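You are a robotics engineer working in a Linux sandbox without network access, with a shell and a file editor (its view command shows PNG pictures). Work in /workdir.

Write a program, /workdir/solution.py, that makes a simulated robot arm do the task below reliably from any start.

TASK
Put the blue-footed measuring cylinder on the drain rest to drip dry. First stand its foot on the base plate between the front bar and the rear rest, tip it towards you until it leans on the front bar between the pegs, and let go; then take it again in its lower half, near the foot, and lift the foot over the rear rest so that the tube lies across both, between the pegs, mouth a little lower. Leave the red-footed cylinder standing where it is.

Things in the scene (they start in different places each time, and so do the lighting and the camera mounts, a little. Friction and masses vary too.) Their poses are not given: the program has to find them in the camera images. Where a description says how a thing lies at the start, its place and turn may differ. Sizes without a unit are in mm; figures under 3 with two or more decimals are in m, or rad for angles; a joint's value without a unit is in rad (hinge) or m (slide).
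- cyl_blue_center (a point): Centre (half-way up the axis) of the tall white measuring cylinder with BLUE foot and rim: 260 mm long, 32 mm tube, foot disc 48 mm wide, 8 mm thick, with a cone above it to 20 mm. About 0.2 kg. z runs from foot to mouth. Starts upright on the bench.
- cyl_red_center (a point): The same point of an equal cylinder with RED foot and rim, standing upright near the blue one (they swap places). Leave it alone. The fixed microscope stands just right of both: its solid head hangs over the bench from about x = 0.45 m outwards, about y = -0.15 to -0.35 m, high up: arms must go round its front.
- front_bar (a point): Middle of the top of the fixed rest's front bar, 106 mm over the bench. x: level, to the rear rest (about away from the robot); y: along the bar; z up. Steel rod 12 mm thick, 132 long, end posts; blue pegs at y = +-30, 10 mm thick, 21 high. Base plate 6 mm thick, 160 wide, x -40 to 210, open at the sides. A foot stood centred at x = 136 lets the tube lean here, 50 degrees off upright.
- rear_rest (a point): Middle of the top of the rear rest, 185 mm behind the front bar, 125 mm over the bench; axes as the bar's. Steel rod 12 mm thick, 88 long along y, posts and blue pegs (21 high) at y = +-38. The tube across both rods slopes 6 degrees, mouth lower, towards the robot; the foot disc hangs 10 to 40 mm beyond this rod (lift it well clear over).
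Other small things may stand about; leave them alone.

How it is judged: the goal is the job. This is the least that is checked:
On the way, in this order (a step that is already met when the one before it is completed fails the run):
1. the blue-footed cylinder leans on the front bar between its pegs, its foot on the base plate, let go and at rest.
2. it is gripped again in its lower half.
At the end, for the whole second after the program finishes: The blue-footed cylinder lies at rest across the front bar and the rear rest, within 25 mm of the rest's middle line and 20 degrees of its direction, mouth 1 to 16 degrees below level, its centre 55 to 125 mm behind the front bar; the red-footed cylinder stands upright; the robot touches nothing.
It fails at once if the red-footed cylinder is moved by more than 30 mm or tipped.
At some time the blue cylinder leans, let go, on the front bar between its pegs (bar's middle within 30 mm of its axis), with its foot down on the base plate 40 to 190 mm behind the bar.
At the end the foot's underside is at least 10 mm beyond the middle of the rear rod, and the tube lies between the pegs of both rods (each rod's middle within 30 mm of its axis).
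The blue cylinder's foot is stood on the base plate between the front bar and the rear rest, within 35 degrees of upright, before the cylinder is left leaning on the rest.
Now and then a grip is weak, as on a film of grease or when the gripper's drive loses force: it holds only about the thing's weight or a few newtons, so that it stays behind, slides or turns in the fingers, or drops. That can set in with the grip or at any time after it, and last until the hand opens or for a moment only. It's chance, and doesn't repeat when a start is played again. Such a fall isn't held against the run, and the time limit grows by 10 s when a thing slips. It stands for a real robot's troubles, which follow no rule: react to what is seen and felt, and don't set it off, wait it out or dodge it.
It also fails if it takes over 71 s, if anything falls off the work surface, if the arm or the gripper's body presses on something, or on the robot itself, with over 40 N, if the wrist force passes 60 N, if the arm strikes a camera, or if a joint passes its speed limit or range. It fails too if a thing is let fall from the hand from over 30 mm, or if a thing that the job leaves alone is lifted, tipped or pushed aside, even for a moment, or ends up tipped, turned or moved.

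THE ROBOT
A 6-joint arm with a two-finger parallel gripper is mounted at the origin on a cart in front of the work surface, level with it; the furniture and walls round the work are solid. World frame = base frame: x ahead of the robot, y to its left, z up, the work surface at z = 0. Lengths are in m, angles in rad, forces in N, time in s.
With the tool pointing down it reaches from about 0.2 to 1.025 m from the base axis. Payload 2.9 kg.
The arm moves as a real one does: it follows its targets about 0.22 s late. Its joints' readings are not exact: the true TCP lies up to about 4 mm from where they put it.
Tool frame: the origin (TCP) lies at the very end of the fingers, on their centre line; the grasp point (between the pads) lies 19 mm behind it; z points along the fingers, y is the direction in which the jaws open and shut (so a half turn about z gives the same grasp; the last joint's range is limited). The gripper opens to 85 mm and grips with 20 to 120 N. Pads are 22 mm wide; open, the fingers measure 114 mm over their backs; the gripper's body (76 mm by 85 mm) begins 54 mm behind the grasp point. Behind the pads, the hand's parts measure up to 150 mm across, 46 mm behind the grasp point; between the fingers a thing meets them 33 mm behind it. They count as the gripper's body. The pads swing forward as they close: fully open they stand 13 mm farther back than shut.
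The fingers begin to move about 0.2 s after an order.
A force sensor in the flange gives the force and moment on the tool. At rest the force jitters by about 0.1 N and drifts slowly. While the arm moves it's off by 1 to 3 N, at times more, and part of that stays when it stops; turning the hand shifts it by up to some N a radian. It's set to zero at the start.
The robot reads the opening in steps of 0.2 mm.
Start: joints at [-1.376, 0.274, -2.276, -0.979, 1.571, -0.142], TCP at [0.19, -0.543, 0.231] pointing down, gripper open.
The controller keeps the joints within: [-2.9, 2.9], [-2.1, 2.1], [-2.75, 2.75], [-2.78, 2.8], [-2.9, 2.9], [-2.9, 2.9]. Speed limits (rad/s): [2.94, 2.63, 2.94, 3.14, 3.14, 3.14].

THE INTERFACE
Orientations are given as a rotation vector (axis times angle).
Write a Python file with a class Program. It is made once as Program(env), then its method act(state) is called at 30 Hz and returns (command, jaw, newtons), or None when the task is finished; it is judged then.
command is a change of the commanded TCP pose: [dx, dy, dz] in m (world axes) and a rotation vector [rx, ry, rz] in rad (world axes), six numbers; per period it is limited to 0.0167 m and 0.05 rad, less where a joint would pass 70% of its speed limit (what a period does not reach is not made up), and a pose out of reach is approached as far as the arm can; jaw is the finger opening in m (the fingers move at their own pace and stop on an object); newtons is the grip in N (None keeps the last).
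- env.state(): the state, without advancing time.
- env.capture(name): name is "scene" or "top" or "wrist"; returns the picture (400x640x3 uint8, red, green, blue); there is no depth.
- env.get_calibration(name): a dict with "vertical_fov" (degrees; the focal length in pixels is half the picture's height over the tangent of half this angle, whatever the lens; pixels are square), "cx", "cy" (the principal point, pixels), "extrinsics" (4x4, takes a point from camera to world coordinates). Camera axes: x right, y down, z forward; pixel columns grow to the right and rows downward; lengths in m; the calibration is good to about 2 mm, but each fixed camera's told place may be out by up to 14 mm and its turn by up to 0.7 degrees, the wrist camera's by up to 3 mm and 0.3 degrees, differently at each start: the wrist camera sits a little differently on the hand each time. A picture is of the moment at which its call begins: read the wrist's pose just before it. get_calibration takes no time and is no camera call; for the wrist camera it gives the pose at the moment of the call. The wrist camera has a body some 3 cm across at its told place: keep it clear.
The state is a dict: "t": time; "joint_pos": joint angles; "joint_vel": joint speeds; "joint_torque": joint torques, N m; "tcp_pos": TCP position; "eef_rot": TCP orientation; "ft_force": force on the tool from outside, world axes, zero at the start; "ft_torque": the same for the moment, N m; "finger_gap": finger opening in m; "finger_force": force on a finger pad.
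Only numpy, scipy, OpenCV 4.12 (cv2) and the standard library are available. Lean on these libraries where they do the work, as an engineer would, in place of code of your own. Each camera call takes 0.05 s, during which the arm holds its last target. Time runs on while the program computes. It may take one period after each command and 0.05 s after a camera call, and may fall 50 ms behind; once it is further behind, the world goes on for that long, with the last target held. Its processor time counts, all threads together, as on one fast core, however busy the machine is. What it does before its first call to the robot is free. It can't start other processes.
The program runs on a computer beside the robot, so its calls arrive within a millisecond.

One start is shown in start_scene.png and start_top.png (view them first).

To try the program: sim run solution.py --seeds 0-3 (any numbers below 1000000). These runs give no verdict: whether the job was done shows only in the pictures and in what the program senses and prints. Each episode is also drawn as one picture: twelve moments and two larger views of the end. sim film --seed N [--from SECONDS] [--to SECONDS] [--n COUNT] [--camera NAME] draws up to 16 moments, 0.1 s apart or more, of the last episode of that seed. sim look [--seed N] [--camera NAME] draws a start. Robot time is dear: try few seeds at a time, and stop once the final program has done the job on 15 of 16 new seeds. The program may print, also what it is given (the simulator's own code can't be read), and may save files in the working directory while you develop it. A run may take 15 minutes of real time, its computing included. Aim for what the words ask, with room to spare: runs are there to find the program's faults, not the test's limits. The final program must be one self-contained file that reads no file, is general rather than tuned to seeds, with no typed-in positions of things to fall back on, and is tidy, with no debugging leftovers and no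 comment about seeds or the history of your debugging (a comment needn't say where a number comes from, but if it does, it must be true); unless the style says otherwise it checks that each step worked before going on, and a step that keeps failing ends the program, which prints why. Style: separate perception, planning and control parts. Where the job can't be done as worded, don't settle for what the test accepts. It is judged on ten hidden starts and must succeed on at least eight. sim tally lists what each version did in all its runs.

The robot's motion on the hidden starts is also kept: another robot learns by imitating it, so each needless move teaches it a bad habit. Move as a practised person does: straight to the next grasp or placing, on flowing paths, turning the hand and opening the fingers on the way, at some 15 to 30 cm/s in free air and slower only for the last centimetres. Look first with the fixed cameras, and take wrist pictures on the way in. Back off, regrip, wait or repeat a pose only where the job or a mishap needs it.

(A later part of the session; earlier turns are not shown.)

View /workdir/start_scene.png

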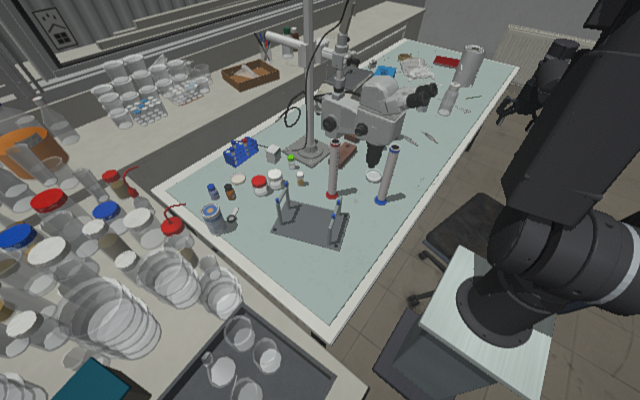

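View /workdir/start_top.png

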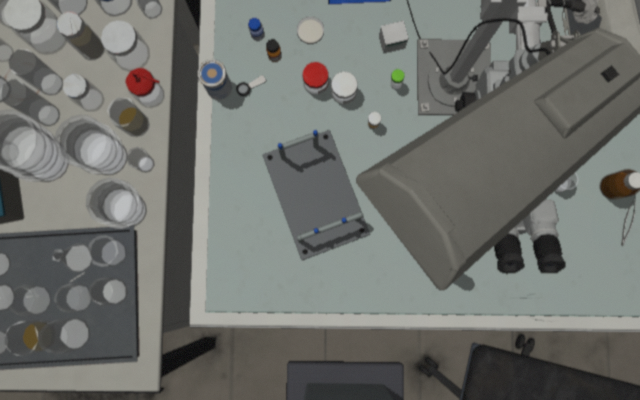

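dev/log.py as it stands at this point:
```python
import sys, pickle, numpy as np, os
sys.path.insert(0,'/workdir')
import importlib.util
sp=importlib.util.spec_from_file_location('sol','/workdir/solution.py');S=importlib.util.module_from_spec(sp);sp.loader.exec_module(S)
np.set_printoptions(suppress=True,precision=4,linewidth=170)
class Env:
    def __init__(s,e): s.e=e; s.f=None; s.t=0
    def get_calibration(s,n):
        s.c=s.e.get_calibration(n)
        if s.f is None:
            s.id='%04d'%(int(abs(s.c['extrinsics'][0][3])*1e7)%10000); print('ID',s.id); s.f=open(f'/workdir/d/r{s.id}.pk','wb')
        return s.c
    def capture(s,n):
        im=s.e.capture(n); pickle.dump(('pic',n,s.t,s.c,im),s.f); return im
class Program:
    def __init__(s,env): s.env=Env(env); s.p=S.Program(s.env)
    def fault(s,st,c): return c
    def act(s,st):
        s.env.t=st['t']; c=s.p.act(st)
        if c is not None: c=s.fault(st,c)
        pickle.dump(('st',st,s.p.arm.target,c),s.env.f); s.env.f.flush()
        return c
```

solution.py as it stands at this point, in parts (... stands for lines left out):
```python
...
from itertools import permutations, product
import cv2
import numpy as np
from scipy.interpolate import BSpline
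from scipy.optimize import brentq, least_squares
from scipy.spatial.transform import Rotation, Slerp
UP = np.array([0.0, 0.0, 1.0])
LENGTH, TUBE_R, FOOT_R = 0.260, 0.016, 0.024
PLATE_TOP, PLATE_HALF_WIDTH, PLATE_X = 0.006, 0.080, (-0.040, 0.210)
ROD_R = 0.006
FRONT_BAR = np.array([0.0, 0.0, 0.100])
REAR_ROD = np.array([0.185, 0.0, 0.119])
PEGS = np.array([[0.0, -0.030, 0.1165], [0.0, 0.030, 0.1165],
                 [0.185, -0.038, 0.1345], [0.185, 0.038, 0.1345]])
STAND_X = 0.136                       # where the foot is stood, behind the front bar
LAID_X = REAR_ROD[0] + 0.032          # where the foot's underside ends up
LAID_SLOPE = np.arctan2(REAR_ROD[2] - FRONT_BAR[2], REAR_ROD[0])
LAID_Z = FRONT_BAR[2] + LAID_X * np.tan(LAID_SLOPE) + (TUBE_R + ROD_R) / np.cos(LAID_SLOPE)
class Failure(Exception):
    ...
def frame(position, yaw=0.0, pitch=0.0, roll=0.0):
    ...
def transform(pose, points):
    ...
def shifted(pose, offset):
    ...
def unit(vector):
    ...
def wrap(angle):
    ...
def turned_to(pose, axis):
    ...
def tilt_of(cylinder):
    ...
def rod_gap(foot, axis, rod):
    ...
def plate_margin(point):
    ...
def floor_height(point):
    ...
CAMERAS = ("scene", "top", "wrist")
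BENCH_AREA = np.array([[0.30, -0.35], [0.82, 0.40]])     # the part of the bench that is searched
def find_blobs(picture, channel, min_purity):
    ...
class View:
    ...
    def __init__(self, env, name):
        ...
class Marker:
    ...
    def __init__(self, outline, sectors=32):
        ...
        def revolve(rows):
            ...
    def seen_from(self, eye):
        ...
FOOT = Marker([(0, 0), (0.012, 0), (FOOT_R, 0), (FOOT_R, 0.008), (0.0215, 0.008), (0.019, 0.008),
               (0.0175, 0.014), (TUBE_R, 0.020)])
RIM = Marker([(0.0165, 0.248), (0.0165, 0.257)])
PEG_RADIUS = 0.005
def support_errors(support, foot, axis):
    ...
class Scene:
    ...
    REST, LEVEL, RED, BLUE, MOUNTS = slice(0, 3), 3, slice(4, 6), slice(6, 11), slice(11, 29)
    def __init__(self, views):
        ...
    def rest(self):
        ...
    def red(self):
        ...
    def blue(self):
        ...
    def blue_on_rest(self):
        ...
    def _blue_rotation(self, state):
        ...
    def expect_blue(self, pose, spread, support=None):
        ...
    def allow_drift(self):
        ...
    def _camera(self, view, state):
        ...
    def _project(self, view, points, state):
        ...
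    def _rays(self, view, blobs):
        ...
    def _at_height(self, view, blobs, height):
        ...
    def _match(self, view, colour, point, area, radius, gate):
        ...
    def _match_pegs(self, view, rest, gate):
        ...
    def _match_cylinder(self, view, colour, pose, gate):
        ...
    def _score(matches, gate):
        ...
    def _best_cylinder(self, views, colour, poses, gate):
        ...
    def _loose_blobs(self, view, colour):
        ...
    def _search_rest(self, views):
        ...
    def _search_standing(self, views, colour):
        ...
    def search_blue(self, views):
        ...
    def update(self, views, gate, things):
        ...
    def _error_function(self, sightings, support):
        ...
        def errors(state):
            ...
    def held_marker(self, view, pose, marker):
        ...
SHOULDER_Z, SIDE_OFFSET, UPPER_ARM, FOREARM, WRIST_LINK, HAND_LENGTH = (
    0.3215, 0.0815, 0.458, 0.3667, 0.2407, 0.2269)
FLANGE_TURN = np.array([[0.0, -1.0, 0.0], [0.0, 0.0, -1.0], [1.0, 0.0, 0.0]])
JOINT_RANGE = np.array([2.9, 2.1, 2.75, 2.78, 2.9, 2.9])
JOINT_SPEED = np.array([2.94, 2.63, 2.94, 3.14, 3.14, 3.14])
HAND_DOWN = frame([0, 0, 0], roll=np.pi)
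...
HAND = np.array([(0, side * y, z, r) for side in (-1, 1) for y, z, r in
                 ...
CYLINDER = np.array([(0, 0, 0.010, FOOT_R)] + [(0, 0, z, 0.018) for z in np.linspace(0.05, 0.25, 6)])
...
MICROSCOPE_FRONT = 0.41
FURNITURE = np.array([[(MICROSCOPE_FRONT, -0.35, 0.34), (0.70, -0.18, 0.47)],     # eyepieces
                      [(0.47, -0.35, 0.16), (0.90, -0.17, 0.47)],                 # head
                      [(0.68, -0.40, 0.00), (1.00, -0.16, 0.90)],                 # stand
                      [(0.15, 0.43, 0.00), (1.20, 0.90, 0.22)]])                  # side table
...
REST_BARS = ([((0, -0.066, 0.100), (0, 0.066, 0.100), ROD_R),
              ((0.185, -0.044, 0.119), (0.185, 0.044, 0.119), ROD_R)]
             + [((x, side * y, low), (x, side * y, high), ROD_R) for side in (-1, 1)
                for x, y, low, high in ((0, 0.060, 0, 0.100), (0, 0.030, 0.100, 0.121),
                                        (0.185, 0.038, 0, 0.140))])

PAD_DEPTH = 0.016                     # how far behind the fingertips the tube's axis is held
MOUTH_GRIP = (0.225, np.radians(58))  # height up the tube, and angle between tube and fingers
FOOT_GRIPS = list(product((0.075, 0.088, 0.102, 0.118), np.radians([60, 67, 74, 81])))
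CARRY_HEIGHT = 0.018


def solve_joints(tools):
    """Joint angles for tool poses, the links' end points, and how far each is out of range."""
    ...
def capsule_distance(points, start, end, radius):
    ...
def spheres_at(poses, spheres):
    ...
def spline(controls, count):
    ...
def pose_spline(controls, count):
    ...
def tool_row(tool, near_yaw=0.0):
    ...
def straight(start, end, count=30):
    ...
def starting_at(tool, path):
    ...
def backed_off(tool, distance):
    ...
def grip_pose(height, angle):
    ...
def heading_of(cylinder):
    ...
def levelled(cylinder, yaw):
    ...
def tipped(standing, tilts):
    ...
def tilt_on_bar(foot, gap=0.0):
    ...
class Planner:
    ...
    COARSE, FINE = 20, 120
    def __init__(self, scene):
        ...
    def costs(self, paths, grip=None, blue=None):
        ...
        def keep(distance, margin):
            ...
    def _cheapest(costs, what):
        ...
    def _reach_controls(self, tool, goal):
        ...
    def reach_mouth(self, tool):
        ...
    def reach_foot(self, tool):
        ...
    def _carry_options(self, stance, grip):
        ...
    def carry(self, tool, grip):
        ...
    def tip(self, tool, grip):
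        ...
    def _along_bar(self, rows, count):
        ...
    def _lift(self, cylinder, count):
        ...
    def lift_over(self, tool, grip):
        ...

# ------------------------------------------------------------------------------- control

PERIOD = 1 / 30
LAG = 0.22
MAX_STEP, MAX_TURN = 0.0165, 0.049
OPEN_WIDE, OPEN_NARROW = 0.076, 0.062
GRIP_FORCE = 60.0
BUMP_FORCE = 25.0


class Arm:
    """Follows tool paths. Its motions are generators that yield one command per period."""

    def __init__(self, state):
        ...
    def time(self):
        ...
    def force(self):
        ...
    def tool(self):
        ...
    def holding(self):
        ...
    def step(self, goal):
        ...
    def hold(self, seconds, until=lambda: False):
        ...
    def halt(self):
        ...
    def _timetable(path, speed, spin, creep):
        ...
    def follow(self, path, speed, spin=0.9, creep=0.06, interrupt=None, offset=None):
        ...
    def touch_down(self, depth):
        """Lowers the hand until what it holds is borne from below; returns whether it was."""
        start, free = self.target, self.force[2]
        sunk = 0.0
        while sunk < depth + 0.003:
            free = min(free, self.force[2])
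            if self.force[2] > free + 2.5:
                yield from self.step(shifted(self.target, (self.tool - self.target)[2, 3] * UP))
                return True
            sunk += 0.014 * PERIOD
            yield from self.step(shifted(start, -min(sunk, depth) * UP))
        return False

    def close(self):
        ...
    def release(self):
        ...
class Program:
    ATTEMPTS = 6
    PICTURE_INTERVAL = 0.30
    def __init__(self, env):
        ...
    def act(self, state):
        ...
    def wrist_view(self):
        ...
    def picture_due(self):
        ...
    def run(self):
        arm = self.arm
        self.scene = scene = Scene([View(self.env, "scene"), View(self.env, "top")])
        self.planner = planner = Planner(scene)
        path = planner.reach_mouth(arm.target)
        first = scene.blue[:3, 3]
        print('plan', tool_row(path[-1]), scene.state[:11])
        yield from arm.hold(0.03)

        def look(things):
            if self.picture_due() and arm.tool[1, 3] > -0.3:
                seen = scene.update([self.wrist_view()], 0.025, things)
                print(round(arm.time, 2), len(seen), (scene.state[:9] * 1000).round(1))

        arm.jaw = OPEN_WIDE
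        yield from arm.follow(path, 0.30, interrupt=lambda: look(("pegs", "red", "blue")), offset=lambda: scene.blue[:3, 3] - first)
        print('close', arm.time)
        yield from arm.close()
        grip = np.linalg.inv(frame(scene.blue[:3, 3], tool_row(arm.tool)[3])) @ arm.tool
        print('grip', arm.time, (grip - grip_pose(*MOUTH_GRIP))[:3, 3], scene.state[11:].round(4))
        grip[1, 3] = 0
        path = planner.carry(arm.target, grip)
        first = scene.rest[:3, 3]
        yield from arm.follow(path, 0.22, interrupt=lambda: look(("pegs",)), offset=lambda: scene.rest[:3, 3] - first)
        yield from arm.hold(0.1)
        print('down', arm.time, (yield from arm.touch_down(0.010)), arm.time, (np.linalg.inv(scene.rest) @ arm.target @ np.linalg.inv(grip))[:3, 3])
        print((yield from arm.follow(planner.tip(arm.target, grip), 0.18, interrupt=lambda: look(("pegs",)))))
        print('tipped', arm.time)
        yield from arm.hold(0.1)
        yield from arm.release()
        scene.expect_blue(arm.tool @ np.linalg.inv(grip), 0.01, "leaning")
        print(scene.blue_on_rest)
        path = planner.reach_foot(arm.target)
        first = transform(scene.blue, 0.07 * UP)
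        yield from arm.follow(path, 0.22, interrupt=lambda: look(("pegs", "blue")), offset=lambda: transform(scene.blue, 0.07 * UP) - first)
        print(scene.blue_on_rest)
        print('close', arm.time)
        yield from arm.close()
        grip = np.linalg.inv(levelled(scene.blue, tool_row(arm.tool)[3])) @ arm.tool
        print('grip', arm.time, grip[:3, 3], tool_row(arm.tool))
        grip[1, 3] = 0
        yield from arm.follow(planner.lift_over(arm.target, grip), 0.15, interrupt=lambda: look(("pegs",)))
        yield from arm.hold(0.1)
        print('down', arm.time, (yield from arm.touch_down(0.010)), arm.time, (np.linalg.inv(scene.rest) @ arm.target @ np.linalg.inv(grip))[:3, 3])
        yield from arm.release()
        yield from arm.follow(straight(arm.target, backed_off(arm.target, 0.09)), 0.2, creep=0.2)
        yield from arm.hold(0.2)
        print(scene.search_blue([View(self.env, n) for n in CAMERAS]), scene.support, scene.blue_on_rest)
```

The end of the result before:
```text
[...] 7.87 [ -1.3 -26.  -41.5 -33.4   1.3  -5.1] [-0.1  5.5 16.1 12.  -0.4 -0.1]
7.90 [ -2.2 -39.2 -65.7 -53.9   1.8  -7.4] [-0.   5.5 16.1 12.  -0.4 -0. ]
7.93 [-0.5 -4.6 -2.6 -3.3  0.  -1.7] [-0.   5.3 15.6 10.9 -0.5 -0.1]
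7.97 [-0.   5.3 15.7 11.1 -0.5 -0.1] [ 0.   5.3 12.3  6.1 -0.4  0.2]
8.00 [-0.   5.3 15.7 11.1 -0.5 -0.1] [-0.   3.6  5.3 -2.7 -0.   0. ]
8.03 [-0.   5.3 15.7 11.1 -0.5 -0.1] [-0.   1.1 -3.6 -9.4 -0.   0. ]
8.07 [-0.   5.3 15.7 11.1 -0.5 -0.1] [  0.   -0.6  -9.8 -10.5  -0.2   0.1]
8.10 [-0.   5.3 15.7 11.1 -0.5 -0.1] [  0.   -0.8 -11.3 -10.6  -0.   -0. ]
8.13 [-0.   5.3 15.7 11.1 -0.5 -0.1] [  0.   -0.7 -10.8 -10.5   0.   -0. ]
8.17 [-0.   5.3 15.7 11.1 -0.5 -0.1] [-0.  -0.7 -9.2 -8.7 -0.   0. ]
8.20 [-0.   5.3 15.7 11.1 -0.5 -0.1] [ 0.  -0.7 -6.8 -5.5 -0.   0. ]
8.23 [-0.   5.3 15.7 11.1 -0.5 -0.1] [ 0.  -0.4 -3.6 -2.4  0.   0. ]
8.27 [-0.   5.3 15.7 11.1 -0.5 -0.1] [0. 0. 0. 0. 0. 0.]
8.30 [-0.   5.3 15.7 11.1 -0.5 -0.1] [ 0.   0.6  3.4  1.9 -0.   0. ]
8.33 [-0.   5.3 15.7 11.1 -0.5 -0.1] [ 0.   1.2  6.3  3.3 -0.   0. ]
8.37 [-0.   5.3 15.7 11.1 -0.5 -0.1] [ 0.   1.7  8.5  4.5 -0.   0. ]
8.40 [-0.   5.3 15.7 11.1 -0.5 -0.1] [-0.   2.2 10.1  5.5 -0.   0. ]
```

```bash
cd /workdir; cat > dev/pl.py <<'E'
from dev.u import *
import solution as S,sys
from scipy.signal import lfilter
def plot(t,rows,name='d/a.png',H=220,W=1800):
    im=np.full((H*len(rows),W,3),255,'u1');X=((t-t[0])/(t[-1]-t[0])*(W-1))
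    for i,(lab,ys,sc) in enumerate(rows):
        y0=H*i+H//2
        for k in range(int(t[0])+1,int(t[-1])+1):
            x=int((k-t[0])/(t[-1]-t[0])*W);cv2.line(im,(x,H*i),(x,H*i+H),(225,225,225));cv2.putText(im,str(k),(x,H*i+H-4),0,.4,(0,0,0))
        for f in(-.5,0,.5):cv2.line(im,(0,int(y0+f*H/2)),(W,int(y0+f*H/2)),(200,200,200))
        cv2.line(im,(0,H*i),(W,H*i),(0,0,0))
        for y,c in zip(ys,((220,0,0),(0,150,0),(0,0,255),(0,0,0))): cv2.polylines(im,[np.c_[X,y0-np.clip(y/sc,-1,1)*H/2].astype(np.int32)],False,c,1,cv2.LINE_AA)
        cv2.putText(im,f'{lab} +-{sc}',(3,H*i+15),0,.5,(0,0,0))
    sv(name,im)
def data(i,T=99):
    st,_=load(i);st=[s for s in st if s[0]['t']<T]
    t=np.array([s[0]['t'] for s in st]);q=np.array([s[0]['joint_pos'] for s in st]);u=S.solve_joints(np.array([s[1] for s in st]))[0]
    tc=np.r_[t[1:]-1/30,t[-1]];g=np.arange(0,t[-1]+.1,.002)
    U=np.array([np.interp(g,np.ravel(np.c_[tc[:-1],t[1:]-1e-6]),np.ravel(np.c_[np.r_[u[0,j],u[:-2,j]],u[:-1,j]])) for j in range(6)]).T
    return st,t,q,g,U
if __name__=='__main__':
    st,t,q,g,U=data(sys.argv[1],float(sys.argv[2]));a=np.exp(-.002/.11);F=lfilter([1-a],[1,-a],U-U[0],axis=0)+U[0]
    v=np.array([s[0]['joint_vel'] for s in st]);tq=np.array([s[0]['joint_torque'] for s in st])
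    plot(t,[(f'j{j+1} err, vel*20',[(np.interp(t-.09,g,F[:,j])-q[:,j])*1e3,v[:,j]*20,(tq[:,j]-tq[:,j].mean())*.5],25) for j in range(6)])
E
python3 -m dev.pl 3701 7.7
```

View /workdir/d/a.png

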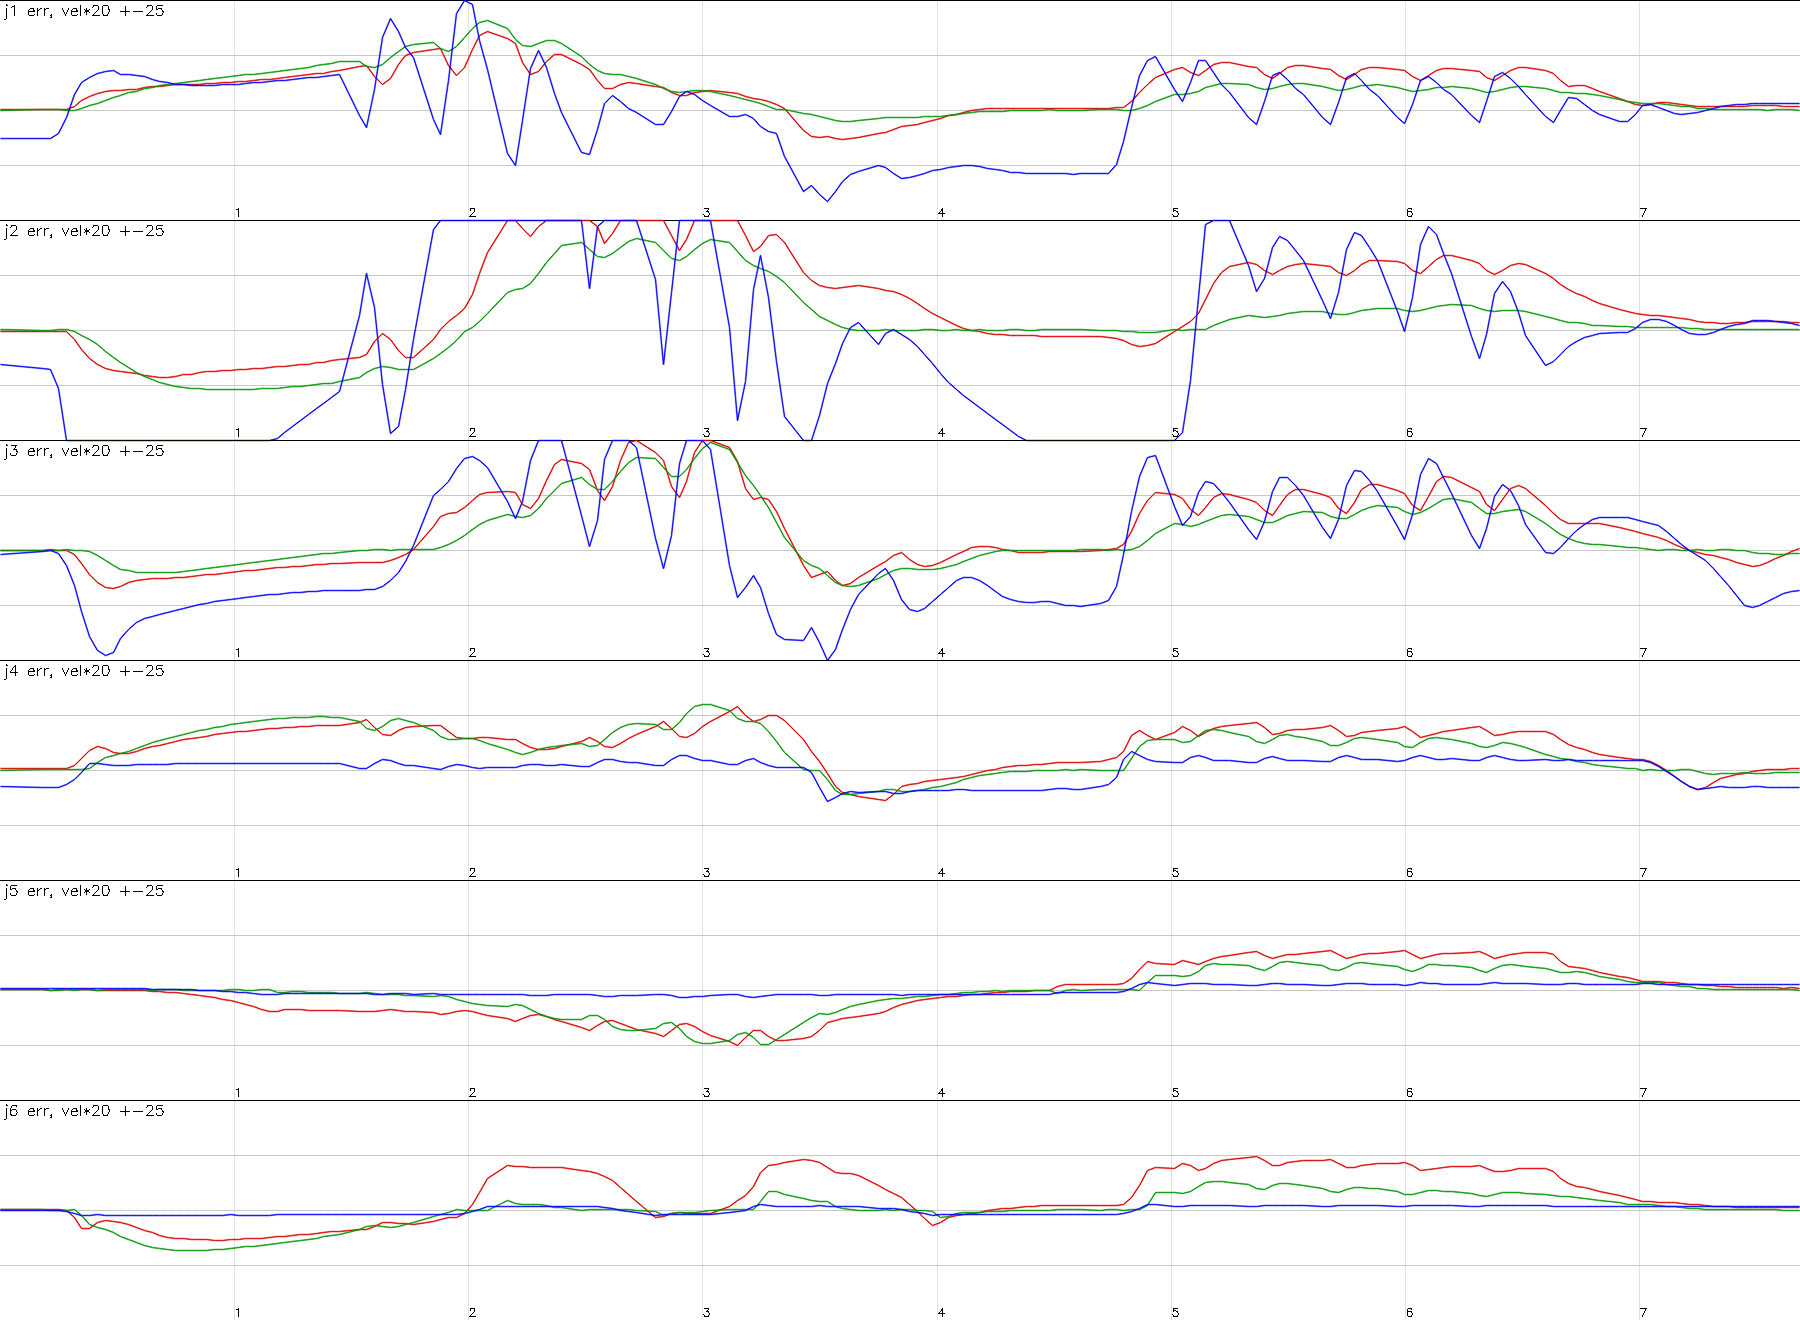

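```bash
cd /workdir; cat > dev/sid2.py <<'E'
from dev.pl import *
from scipy.optimize import differential_evolution
from multiprocessing import Pool
D=[data(a.split(':')[0],float(a.split(':')[1])) for a in sys.argv[1:]]
h=.006
def sim(P,j,d):
    st,t,q,g,U=d;P=np.array(P).reshape(8,-1);dl,tau,f,tv,k,v0,I0,n=P
    G=np.arange(0,t[-1]+h,h);Ud=np.array([np.interp(G-x,g,U[:,j]) for x in dl]).T
    r=Ud[0].copy();x=r.copy();I=I0*0;out=np.empty_like(Ud);a=1-np.exp(-h/tau);b=1-np.exp(-h/tv)
    for i in range(len(G)):
        dr=(Ud[i]-r)*a;r=r+dr;e=r-x+I;x=x+(e-np.clip(e,-f,f))*b
        I=np.clip(I+h*k*(r-x)/(1+(np.abs(dr/h)/v0)**n),-I0,I0);out[i]=x
    i=(t/h).astype(int);w=(t/h-i)[:,None];return out[i]*(1-w)+out[np.minimum(i+1,len(G)-1)]*w-q[:,j:j+1]
def fit(j):
    r=differential_evolution(lambda P:np.sqrt(np.mean(np.vstack([sim(P,j,d) for d in D])**2,0)),[(.02,.15),(.03,.15),(0,.012),(.003,.08),(0,30),(.002,.3),(.002,.03),(1,6)],vectorized=True,updating='deferred',maxiter=120,popsize=12,polish=False,seed=0)
    return r.x,r.fun
R_=Pool(4).map(fit,range(6))
for x,f in R_:print(x,f*1e3)
plot(D[0][1],[(f'j{j+1}',[sim(R_[j][0],j,D[0])[:,0]*1e3],10) for j in range(6)])
E
time python3 -m dev.sid2 3701:7.7
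```

```text
[ 0.0676  0.0858  0.0038  0.0647 20.4014  0.0395  0.0035  3.2833] 0.6874374416843803
[0.0616 0.0779 0.0113 0.0722 3.6712 0.0201 0.0153 1.0056] 3.3994938232382212
[ 0.081   0.0757  0.0034  0.0607 10.307   0.0044  0.0069  2.4346] 1.151548311581487
[0.068  0.1172 0.002  0.0341 5.4146 0.0246 0.0294 5.4881] 1.359897287449868
[0.054  0.1135 0.0033 0.0561 0.2877 0.2264 0.0023 1.4096] 1.0856997316267074
[0.0485 0.1019 0.0055 0.0576 3.4566 0.0519 0.0084 2.3997] 2.1326810200837722

real	0m14.223s
user	0m40.408s
sys	0m0.294s
```

```bash
cd /workdir; python3 - <<'E'
s=open('solution.py').read()
def rep(a,b):
    global s
    assert s.count(a)==1,a
    s=s.replace(a,b)
rep("GRIP_FORCE = 60.0","GRIP_FORCE = 22.0")
rep("BUMP_FORCE = 25.0","BUMP_FORCE = 35.0")
rep("MOUTH_GRIP = (0.225","MOUTH_GRIP = (0.229")
rep("sunk += 0.014 * PERIOD","sunk += 0.010 * PERIOD")
rep("planner.tip(arm.target, grip), 0.18,","shifted(planner.tip(arm.target, grip), 0.006 * UP), 0.18,")
rep("""        yield from arm.hold(0.1)
        yield from arm.release()
        scene""","""        yield from arm.hold(0.3)
        print('down', arm.time, (yield from arm.touch_down(0.010)), arm.time, (np.linalg.inv(scene.rest) @ arm.target @ np.linalg.inv(grip))[:3, 3])
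        yield from arm.release()
        scene""")
open('solution.py','w').write(s)
E
sim run dev/log.py --seeds 1;python3 -c "
from dev.u import *
trace('3701',7.2,11.5);sheet('3701',7,cam=None,c=5,k=.6)"
```

View /workdir/d/a.png

```text
seed 1: ran (18.88 s, 0.12 s of it while the program computed)
  peaks (forces smoothed over 0.04 s; joint_speed as a share of its limit): {'wrist_N': 31.16, 'joint_speed': 0.47}
  printed:
    ID 3701
    plan [ 0.5752 -0.1125  0.2202  0.7854  1.0123 -0.    ] [ 0.4848  0.2255  0.6309 -0.0003  0.4948 -0.0106  0.5848 -0.1029 -0.0003 -0.     -0.0001]
    1.4 0 [ 483.3  219.1  630.9   -0.9  492.9  -18.9  583.4 -110.8   -0.8]
    1.72 0 [ 483.   218.1  630.8   -0.8  492.6  -20.2  583.1 -111.9   -0.8]
    2.03 0 [ 483.   218.1  630.8   -0.8  492.6  -20.2  583.1 -111.9   -0.8]
    2.35 0 [ 482.2  217.7  630.7   -0.7  491.7  -20.6  582.3 -112.3   -0.7]
    2.67 1 [ 483.3  215.4  631.     0.3  491.9  -22.7  586.5 -118.9    0.3]
    2.98 1 [ 483.3  215.3  630.9    1.2  492.2  -22.8  585.8 -118.4    1.2]
    3.3 1 [ 483.1  215.4  630.9    1.3  492.2  -22.7  585.2 -117.8    1.4]
    3.62 1 [ 482.9  215.6  630.9    1.   491.9  -22.4  584.8 -117.4    1.2]
    close 3.9333
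    grip 4.5333 [-0.0001 -0.0003 -0.0007] [ 0.0055 -0.0017 -0.0066  0.0016  0.0038 -0.0011  0.0079 -0.0034 -0.0007  0.0034  0.0078  0.0004 -0.0001 -0.0009  0.0012  0.0014 -0.0014 -0.002 ]
    4.57 0 [ 482.9  215.6  630.9    1.   491.9  -22.4  584.8 -117.4    1.2]
    4.88 0 [ 482.9  215.6  630.9    1.   491.9  -22.4  584.8 -117.4    1.2]
    5.2 0 [ 482.9  215.6  630.9    1.   491.9  -22.4  584.8 -117.4    1.2]
    5.52 0 [ 482.9  215.6  630.9    1.   491.9  -22.4  584.8 -117.4    1.2]
    5.83 0 [ 486.3  214.5  631.2    0.3  491.9  -22.4  584.7 -117.3    1.1]
    6.15 0 [ 486.1  214.7  630.6   -0.1  491.8  -22.5  584.7 -117.4    1. ]
    6.47 0 [ 485.6  214.8  630.3   -0.4  491.7  -22.5  584.7 -117.5    1.1]
    6.78 0 [ 485.5  214.9  630.3   -0.4  491.7  -22.5  584.7 -117.5    1.1]
    down 7.1667 True 7.8 [0.136  0.0001 0.0069]
    7.83 0 [ 485.3  214.9  630.2   -0.4  491.7  -22.5  584.8 -117.5    1.1]
    8.15 0 [ 485.1  215.   630.2   -0.4  491.7  -22.5  584.8 -117.5    1.1]
    8.47 0 [ 485.2  215.1  630.4   -0.5  491.8  -22.5  584.8 -117.5    1.1]
    8.78 0 [ 485.4  215.5  630.6   -0.6  491.8  -22.4  584.9 -117.4    1.2]
    9.1 0 [ 485.5  215.7  630.7   -0.6  491.9  -22.3  584.9 -117.3    1.2]
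    9.42 0 [ 485.4  215.7  630.6   -0.7  491.9  -22.3  585.  -117.3    1.2]
    True
    tipped 9.6667
    down 10.0 True 10.4333 [ 0.1268 -0.0008  0.0304]
    [[ 0.6313  0.     -0.7755  0.127 ]
     [-0.0001  1.     -0.0001 -0.0011]
     [ 0.7755  0.0001  0.6313  0.0296]
     [ 0.      0.      0.      1.    ]]
    10.77 1 [485.3 215.5 630.7  -0.8 492.  -22.3 584.8 288.3  23.8]
    11.08 1 [485.2 215.4 630.8  -0.8 492.  -22.4 582.9 287.   23.5]
    11.4 0 [485.4 215.5 630.5  -1.  492.  -22.3 582.8 286.8  23.3]
    11.72 1 [485.5 215.7 630.5  -1.4 492.2 -22.2 581.5 288.   22.9]
    12.03 1 [485.5 215.7 630.5  -1.4 492.2 -22.2 581.4 288.1  22.8]
    12.35 1 [485.5 215.7 630.5  -1.4 492.2 -22.2 581.3 288.2  22.8]
    [[ 0.6581 -0.0029 -0.753   0.1201]
     [ 0.0001  1.     -0.0037  0.0021]
     [ 0.753   0.0024  0.6581  0.0242]
     [ 0.      0.      0.      1.    ]]
    close 12.4667
    grip 12.9667 [-0.0133 -0.0015  0.0689] [ 0.5333  0.2512  0.0581  0.6302  0.2791 -0.0008]
    13.0 0 [485.5 215.7 630.5  -1.4 492.2 -22.2 581.3 288.2  22.8]
    13.32 0 [485.5 215.7 630.5  -1.4 492.2 -22.2 581.3 288.2  22.8]
    13.63 0 [485.5 215.7 630.5  -1.4 492.2 -22.2 581.3 288.2  22.8]
    13.95 0 [485.5 215.7 630.5  -1.4 492.2 -22.2 581.3 288.2  22.8]
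    14.27 0 [485.5 215.7 630.5  -1.4 492.2 -22.2 581.3 288.2  22.8]
    14.58 0 [485.6 215.7 630.5  -1.8 492.4 -22.2 581.4 288.2  22.6]
    14.9 0 [485.7 215.8 630.3  -1.8 492.4 -22.1 581.4 288.2  22.6]
    down 15.2167 True 16.15 [0.2168 0.0001 0.1441]
    True None [[-0.049   0.0212 -0.9986  0.2156]
     [ 0.0016  0.9998  0.0212  0.0016]
     [ 0.9988 -0.0006 -0.049   0.1465]
     [ 0.      0.      0.      1.    ]]
seed 1 drawn, picture: /workdir/pics/film_11_1.png
1 run
7.20 [584.7 284.4 232.7] [-0.4  2.6 -3.9] F [-0.3  5.4 -6.4] M [ 0.66 -0.72  0.  ] 31.2 23.9
7.23 [584.7 285.  232.3] [-0.4  2.  -3.9] F [ 0.5  5.2 -6.2] M [ 0.65 -0.75  0.02] 31.2 23.9
7.27 [585.  285.5 232. ] [-0.7  1.5 -3.9] F [ 0.5  5.3 -6.1] M [ 0.66 -0.76  0.03] 31.2 23.9
7.30 [585.2 285.9 231.7] [-0.9  1.1 -4. ] F [ 0.2  5.3 -6.5] M [ 0.66 -0.77  0.03] 31.2 23.9
7.33 [585.4 286.2 231.5] [-1.1  0.8 -4.1] F [ 0.1  5.7 -5.7] M [ 0.66 -0.74  0.04] 31.2 23.9
7.37 [585.7 286.4 231.4] [-1.4  0.6 -4.3] F [ 0.   5.3 -5.2] M [ 0.64 -0.75  0.02] 31.2 23.9
7.40 [585.9 286.6 231.3] [-1.6  0.4 -4.5] F [ 0.8  5.3 -5.4] M [ 0.65 -0.75  0.04] 31.2 23.9
7.43 [586.  286.7 231. ] [-1.7  0.3 -4.6] F [ 0.5  5.7 -5.3] M [ 0.65 -0.76  0.04] 31.2 23.9
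7.47 [585.9 286.7 230.6] [-1.6  0.3 -4.5] F [ 0.3  5.4 -5.2] M [ 0.65 -0.74  0.04] 31.2 23.9
7.50 [585.7 286.7 230.1] [-1.4  0.3 -4.4] F [ 0.   6.  -5.1] M [ 0.65 -0.74  0.03] 31.2 23.9
7.53 [585.5 286.6 229.5] [-1.2  0.4 -4.1] F [ 0.   5.8 -6.1] M [ 0.66 -0.73  0.03] 31.2 23.9
7.57 [585.2 286.6 228.9] [-0.9  0.4 -3.8] F [-0.2  5.9 -5.6] M [ 0.66 -0.77  0.03] 31.2 23.9
7.60 [584.9 286.5 228.3] [-0.6  0.5 -3.6] F [ 0.6  6.1 -5.8] M [ 0.66 -0.75  0.04] 31.2 23.9
7.63 [584.7 286.5 227.8] [-0.4  0.5 -3.4] F [ 1.   6.1 -6. ] M [ 0.67 -0.76  0.04] 31.2 23.9
7.67 [584.6 286.5 227.3] [-0.3  0.5 -3.2] F [ 1.1  5.3 -5.8] M [ 0.65 -0.78  0.04] 31.2 23.9
7.70 [584.5 286.5 226.9] [-0.2  0.5 -3.1] F [ 1.3  5.6 -5.7] M [ 0.67 -0.77  0.03] 31.2 23.9
7.73 [584.5 286.6 226.5] [-0.2  0.4 -3.1] F [ 1.2  6.  -5.2] M [ 0.65 -0.79  0.05] 31.2 23.9
7.77 [584.6 286.6 226.3] [-0.3  0.4  0. ] F [ 2.3  5.1 11.1] M [-0.85  1.12  0.21] 31.2 24.5
7.80 [584.7 286.6 226.2] [-1.  -0.   6.1] F [ 2.   4.6 18.8] M [-1.55  2.07  0.27] 31.2 24.9
7.83 [584.8 286.7 226.2] [-1.7 -0.5  6.1] F [ 1.6  4.5 20.1] M [-1.73  2.37  0.24] 31.2 25.0
7.92 [584.9 286.7 226.2] [-4.5 -2.5  6.3] F [ 1.4  4.4 20.7] M [-1.81  2.48  0.23] 31.2 25.0
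7.95 [584.9 286.7 226.2] [-6.1 -3.7  6.3] F [ 1.7  4.3 20.6] M [-1.8   2.48  0.24] 31.2 25.0
7.98 [584.8 286.7 226.2] [-8.  -5.1  6.3] F [ 1.8  4.3 21.2] M [-1.83  2.5   0.25] 31.2 25.0
8.02 [584.6 286.5 226. ] [-10.   -6.6   6.5] F [ 3.1  3.  27.4] M [-2.9   2.9   0.54] 31.2 25.3
8.05 [584.5 286.5 225.7] [-12.5  -8.5   6.8] F [ 2.8  4.4 28.9] M [-2.95  3.21  0.51] 31.2 25.5
8.08 [584.5 286.5 225.4] [-15.5 -10.6   6.9] F [ 4.3  7.6 15.9] M [-1.15  1.43  0.19] 31.2 24.6
8.12 [583.9 286.3 225.1] [-18.  -12.7   7. ] F [ 4.8  5.3 23.7] M [-2.31  2.17  0.46] 31.2 25.0
8.15 [582.6 285.7 224.8] [-19.9 -14.5   7. ] F [ 5.   5.9 23. ] M [-2.21  2.18  0.41] 31.2 25.1
8.23 [576.9 283.5 224.7] [-19.4 -16.    6.6] F [3.5 8.5 5.8] M [-0.48  0.27  0.19] 31.2 24.6
8.27 [573.7 282.1 224.7] [-21.5 -18.5   5.7] F [2.6 4.9 3.3] M [-0.59 -0.29  0.4 ] 31.2 25.2
8.30 [570.4 280.5 224.8] [-23.  -20.5   4.8] F [ 2.1  5.2 -2.4] M [ 0.01 -1.    0.33] 31.2 25.3
8.33 [567.8 279.2 224.8] [-24.1 -21.8   4.1] F [ 1.   6.6 -4.7] M [ 0.68 -0.64 -0.01] 31.2 23.8
8.37 [566.  278.  224.5] [-25.9 -23.3   3.5] F [0.5 6.4 2.2] M [-0.    0.08  0.04] 31.2 24.3
8.40 [564.4 276.5 224.1] [-28.  -24.4   2.9] F [ 2.   7.6 11.2] M [-0.7   1.42 -0.02] 31.2 24.6
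8.43 [562.2 274.3 223.7] [-29.5 -25.    2.1] F [ 2.2  6.6 10. ] M [-0.97  1.25  0.1 ] 31.2 24.4
8.47 [558.9 271.6 223.4] [-30.  -25.1   1.2] F [ 1.1  6.1 12.9] M [-1.07  1.52  0.07] 31.2 24.5
8.55 [547.6 263.8 222.3] [-24.7 -21.7   0.1] F [1.5 6.  0.6] M [-0.12 -0.32  0.18] 31.2 23.9
8.58 [542.7 260.7 221.8] [-25.7 -22.8  -1.8] F [ 1.8  6.5 -4.4] M [ 0.37 -0.79  0.14] 31.2 23.6
8.62 [538.2 257.9 221.2] [-26.3 -23.9  -3.6] F [ 0.4  7.  -5. ] M [ 0.52 -0.59  0.05] 31.2 23.4
8.65 [535.  255.8 220.7] [-26.9 -24.4  -4.9] F [ 0.2  6.1 -4.6] M [ 0.51 -0.53  0.03] 31.2 23.4
8.68 [533.1 254.  220. ] [-28.6 -25.3  -6.1] F [ 0.8  6.7 -3.5] M [ 0.44 -0.18  0.01] 31.2 23.4
8.72 [531.5 252.1 219.1] [-30.5 -26.   -7.2] F [-0.7  6.5  5.9] M [-0.34  1.05  0.01] 31.2 23.9
8.75 [528.9 249.6 217.8] [-31.5 -26.   -8. ] F [ 0.2  5.3 11.3] M [-0.94  1.32  0.09] 31.2 24.2
8.78 [525.2 246.5 216.3] [-31.2 -25.4  -8.6] F [ 0.6  5.5 12.4] M [-0.99  1.28  0.1 ] 31.2 24.2
8.87 [513.2 237.9 211.9] [-24.2 -20.5  -7.6] F [-2.4  2.8 12.9] M [-1.07  1.14  0.11] 31.2 24.2
8.90 [508.  234.6 210. ] [-23.9 -20.9  -9.3] F [-1.   3.   5.2] M [-0.54  0.21  0.1 ] 31.2 23.8
8.93 [503.3 231.9 208.2] [-23.6 -21.4 -10.9] F [-0.3  5.3 -2.3] M [ 0.07 -0.45  0.07] 31.2 23.4
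8.97 [500.1 229.8 206.8] [-23.4 -21.4 -11.8] F [-0.4  4.7  0.5] M [-0.08 -0.19  0.07] 31.2 23.5
9.00 [498.3 228.  205.5] [-24.5 -21.7 -13. ] F [-1.3  4.4  5.3] M [-0.35  0.6   0.07] 31.2 23.7
9.03 [496.9 226.2 204. ] [-25.9 -22.  -14. ] F [-4.3  2.8 14.7] M [-1.07  2.1   0.08] 31.2 24.3
9.07 [494.8 224.  202.2] [-26.5 -21.7 -14.7] F [-2.3  3.6 11. ] M [-0.76  1.36  0.07] 31.2 24.1
9.10 [491.6 221.2 199.7] [-25.9 -20.9 -14.8] F [-9.1 -1.5 26.5] M [-2.18  3.37  0.11] 31.2 25.2
9.18 [481.1 213.9 192.7] [-19.3 -16.3 -11.7] F [-8.5 -1.1 23.7] M [-2.02  2.78  0.1 ] 31.2 24.9
9.22 [476.5 211.2 189.8] [-18.4 -16.4 -12.6] F [-2.1  3.2  7.8] M [-0.54  0.57  0.1 ] 31.2 23.7
9.25 [472.4 209.1 187.1] [-16.8 -16.1 -12.8] F [-1.8  3.7  5.1] M [-0.48  0.36  0.05] 31.2 23.6
9.28 [469.8 207.4 185. ] [-15.9 -15.6 -12.6] F [-3.6  3.3  7.8] M [-0.74  0.76  0.05] 31.2 23.8
9.32 [468.6 205.9 183.5] [-16.2 -15.2 -12.9] F [-6.2  1.7 12.6] M [-1.07  1.63  0.1 ] 31.2 24.0
9.35 [467.7 204.5 182. ] [-16.6 -14.8 -13. ] F [-10.3  -1.2  19.7] M [-1.6   2.85  0.16] 31.2 24.5
9.38 [465.9 203.  179.8] [-16.  -14.2 -12.3] F [ 0.1  5.1 -1.8] M [-0.08 -0.22  0.06] 31.2 23.2
9.42 [463.2 201.2 177.1] [-14.4 -13.3 -11. ] F [ 1.2  6.2 -3.3] M [ 0.14 -0.34  0.05] 31.2 23.1
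9.50 [455.3 196.4 171.3] [ -9.3 -10.4  -8.8] F [ 0.9  5.9 -2.4] M [ 0.22 -0.33  0.06] 31.2 23.1
9.53 [452.6 194.8 169.8] [-7.5 -9.5 -8.4] F [-0.4  6.4 -2.6] M [ 0.22 -0.24  0.07] 31.2 23.1
9.57 [450.6 193.6 168.7] [-6.1 -8.7 -8.3] F [ 0.5  6.  -2.4] M [ 0.17 -0.14  0.09] 31.2 23.1
9.60 [449.7 192.8 168.3] [-5.7 -8.2 -8.5] F [ 0.2  6.8 -2.5] M [0.13 0.02 0.12] 31.2 23.1
9.63 [449.6 192.2 168. ] [-5.9 -7.8 -8.6] F [ 0.4  5.8 -2.3] M [-0.03 -0.01  0.06] 31.2 23.1
9.67 [449.3 191.5 167.4] [-5.6 -7.2 -8. ] F [ 2.   6.  -1.9] M [ 0.06 -0.09  0.07] 31.2 23.1
9.70 [448.4 190.7 166.2] [-4.7 -6.4 -6.8] F [ 1.7  6.5 -1.1] M [ 0.1  -0.13  0.1 ] 31.2 23.0
9.73 [446.9 189.8 164.5] [-3.2 -5.5 -5.1] F [ 0.8  6.  -1.6] M [ 0.02 -0.02  0.09] 31.2 23.1
9.77 [445.2 188.8 162.7] [-1.5 -4.5 -3.3] F [-0.2  5.6 -1.8] M [0.01 0.04 0.09] 31.2 23.2
9.80 [443.6 188.  161.1] [ 0.1 -3.7 -1.6] F [-0.7  4.8 -1.9] M [-0.04  0.01  0.07] 31.2 23.1
9.83 [442.4 187.4 159.9] [ 1.3 -3.1 -0.4] F [ 1.3  5.5 -1.7] M [ 0.04 -0.26  0.07] 31.2 23.2
9.87 [441.9 187.  159.2] [ 1.8 -2.7  0.3] F [ 1.   5.4 -1. ] M [ 0.07 -0.24  0.07] 31.2 23.2
9.90 [441.9 186.9 159. ] [ 1.9 -2.5  0.4] F [ 0.   6.4 -0.8] M [ 0.21 -0.11  0.09] 31.2 23.2
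9.93 [442.2 186.8 159.2] [ 1.6 -2.5  0.3] F [ 0.3  7.4 -2.2] M [ 0.35 -0.02  0.12] 31.2 23.1
9.97 [442.6 186.6 159.5] [ 1.1 -2.3 -0. ] F [-0.   6.  -3.6] M [0.11 0.03 0.1 ] 31.2 23.2
10.00 [443.2 186.4 159.8] [ 0.5 -2.  -0.7] F [ 0.4  5.8 -3.6] M [-0.05  0.06  0.07] 31.2 23.1
10.03 [443.7 186.1 160.2] [ 0.1 -1.8 -1.4] F [ 0.6  5.7 -2.8] M [0.01 0.03 0.09] 31.2 23.1
10.07 [444.  185.8 160.4] [-0.3 -1.5 -2. ] F [ 0.9  6.  -2.9] M [ 0.02 -0.01  0.07] 31.2 23.1
10.10 [444.3 185.5 160.6] [-0.5 -1.2 -2.5] F [ 0.6  5.8 -3. ] M [-0.01  0.02  0.08] 31.2 23.1
10.13 [444.4 185.2 160.7] [-0.7 -0.9 -2.9] F [ 0.5  5.7 -2.4] M [0.   0.04 0.08] 31.2 23.1
10.17 [444.5 185.  160.7] [-0.7 -0.7 -3.3] F [ 0.8  5.9 -1.7] M [0.01 0.02 0.08] 31.2 23.1
10.20 [444.5 184.8 160.6] [-0.7 -0.4 -3.5] F [ 1.4  5.5 -2.1] M [-0.02  0.01  0.08] 31.2 23.1
10.23 [444.3 184.7 160.3] [-0.6 -0.4 -3.5] F [ 0.8  5.6 -2.4] M [-0.01  0.04  0.08] 31.2 23.1
10.27 [444.2 184.7 159.9] [-0.5 -0.3 -3.5] F [ 1.   5.6 -2.6] M [0.   0.03 0.09] 31.2 23.1
10.30 [444.1 184.5 159.4] [-0.4 -0.2 -3.3] F [ 1.1  5.6 -2.7] M [-0.    0.03  0.09] 31.2 23.1
10.33 [444.  184.4 159. ] [-0.3 -0.1 -3.2] F [ 0.7  5.8 -2.1] M [0.03 0.05 0.09] 31.2 23.1
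10.37 [444.  184.3 158.5] [-0.3 -0.  -3.1] F [ 0.8  5.8 -1.3] M [ 0.08 -0.03  0.09] 31.2 23.1
10.40 [444.  184.3 158.1] [-0.3  0.   0. ] F [ 1.1  6.2 -0.6] M [ 0.11 -0.07  0.09] 31.2 23.1
10.43 [444.1 184.2 157.8] [-0.3  0.1  0.3] F [1.1 6.3 0.7] M [ 0.16 -0.11  0.09] 31.2 23.1
10.47 [444.1 184.2 157.5] [-0.4  0.1  0.7] F [1.4 6.4 0.7] M [ 0.18 -0.15  0.09] 31.2 23.2
10.50 [444.  184.2 157.2] [-0.3  0.1  1. ] F [1.8 6.6 1.6] M [ 0.16 -0.24  0.07] 31.2 23.2
10.53 [444.  184.1 157.1] [-0.3  0.2  1.1] F [2.3 7.1 0.5] M [ 0.29 -0.32  0.09] 31.2 23.2
10.57 [444.  184.1 157.1] [-0.3  0.2  1.1] F [1.9 7.2 0.5] M [ 0.29 -0.32  0.08] 31.2 23.2
10.60 [444.  184.1 157.1] [-0.3  0.2  1.1] F [2.3 7.  0.8] M [ 0.28 -0.33  0.09] 31.2 23.2
10.63 [444.  184.1 157.1] [-0.3  0.2  1.1] F [2.2 7.3 0.7] M [ 0.28 -0.33  0.09] 31.2 23.2
10.67 [444.  184.1 157.1] [-0.3  0.2  1.1] F [0.9 6.5 0.4] M [ 0.1  -0.08  0.09] 34.9 0.0
10.70 [444.  184.1 157.1] [-0.3  0.2  1.1] F [1.  6.3 0.3] M [ 0.09 -0.07  0.1 ] 39.6 0.0
10.73 [444.  184.1 157.1] [-0.1  0.3  2.5] F [1.1 6.2 0.3] M [ 0.08 -0.08  0.09] 44.5 0.0
10.77 [443.9 184.1 157. ] [-0.1  0.4  3.7] F [1.  6.2 0.2] M [ 0.09 -0.08  0.09] 49.4 0.0
10.85 [443.1 183.9 156.3] [ 1.3  1.4 10.7] F [1.  6.9 0.4] M [ 0.09 -0.09  0.1 ] 61.2 0.0
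10.88 [442.7 183.8 156. ] [ 2.6  2.2 14.8] F [ 1.9  6.  -0.1] M [ 0.09 -0.08  0.08] 61.9 0.0
10.92 [442.3 183.7 155.9] [ 4.3  3.4 19.1] F [ 1.6  6.5 -0.4] M [ 0.09 -0.1   0.1 ] 61.9 0.0
10.95 [441.6 183.5 156. ] [ 7.2  5.2 23.7] F [ 1.5  6.6 -0.1] M [ 0.1  -0.11  0.09] 61.9 0.0
10.98 [440.4 183.2 156.3] [11.6  7.9 28. ] F [ 1.   6.  -0.5] M [ 0.08 -0.09  0.07] 61.9 0.0
11.02 [439.2 182.9 157.2] [17.3 11.5 31.1] F [ 0.6  6.1 -1.3] M [ 0.1  -0.06  0.09] 61.9 0.0
11.05 [438.7 182.8 159. ] [23.  15.6 32. ] F [-0.1  6.1 -1.1] M [ 0.1  -0.04  0.09] 61.9 0.0
11.08 [439.2 182.9 161.8] [28.1 19.5 30.6] F [-1.3  5.8 -0.4] M [ 0.08 -0.03  0.09] 61.9 0.0
11.17 [444.3 185.3 171.3] [36.2 26.9 20.4] F [-0.1  4.8 -0.4] M [ 0.07 -0.05  0.08] 61.9 0.0
11.20 [447.9 187.3 175.7] [39.2 29.8 14.5] F [-0.6  5.2 -0.2] M [ 0.07 -0.05  0.07] 61.9 0.0
11.23 [451.8 189.5 179.8] [41.  31.6  8.4] F [-0.2  5.4  0.5] M [ 0.05 -0.06  0.1 ] 61.9 0.0
11.27 [455.5 192.1 183. ] [42.8 33.1  3. ] F [0.  4.9 0.1] M [ 0.04 -0.03  0.08] 61.9 0.0
11.30 [459.4 195.3 185.2] [44.4 33.9 -1.8] F [-1.1  5.2 -1.5] M [ 0.02 -0.01  0.08] 61.9 0.0
11.33 [464.4 199.1 187.6] [44.7 34.1 -6.9] F [-1.   6.3 -0.3] M [ 0.07 -0.02  0.08] 61.9 0.0
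11.37 [470.5 203.2 189.9] [ 43.9  33.9 -12.1] F [0.6 5.8 1.2] M [ 0.09 -0.05  0.09] 61.9 0.0
11.40 [477.3 207.5 191.6] [ 42.4  33.5 -16.8] F [ 0.2  4.9 -0.5] M [ 0.08 -0.06  0.08] 61.9 0.0
11.48 [493.6 218.6 191.4] [ 37.7  30.9 -24.8] F [ 0.8  6.1 -0.4] M [ 0.12 -0.12  0.07] 61.9 0.0
```

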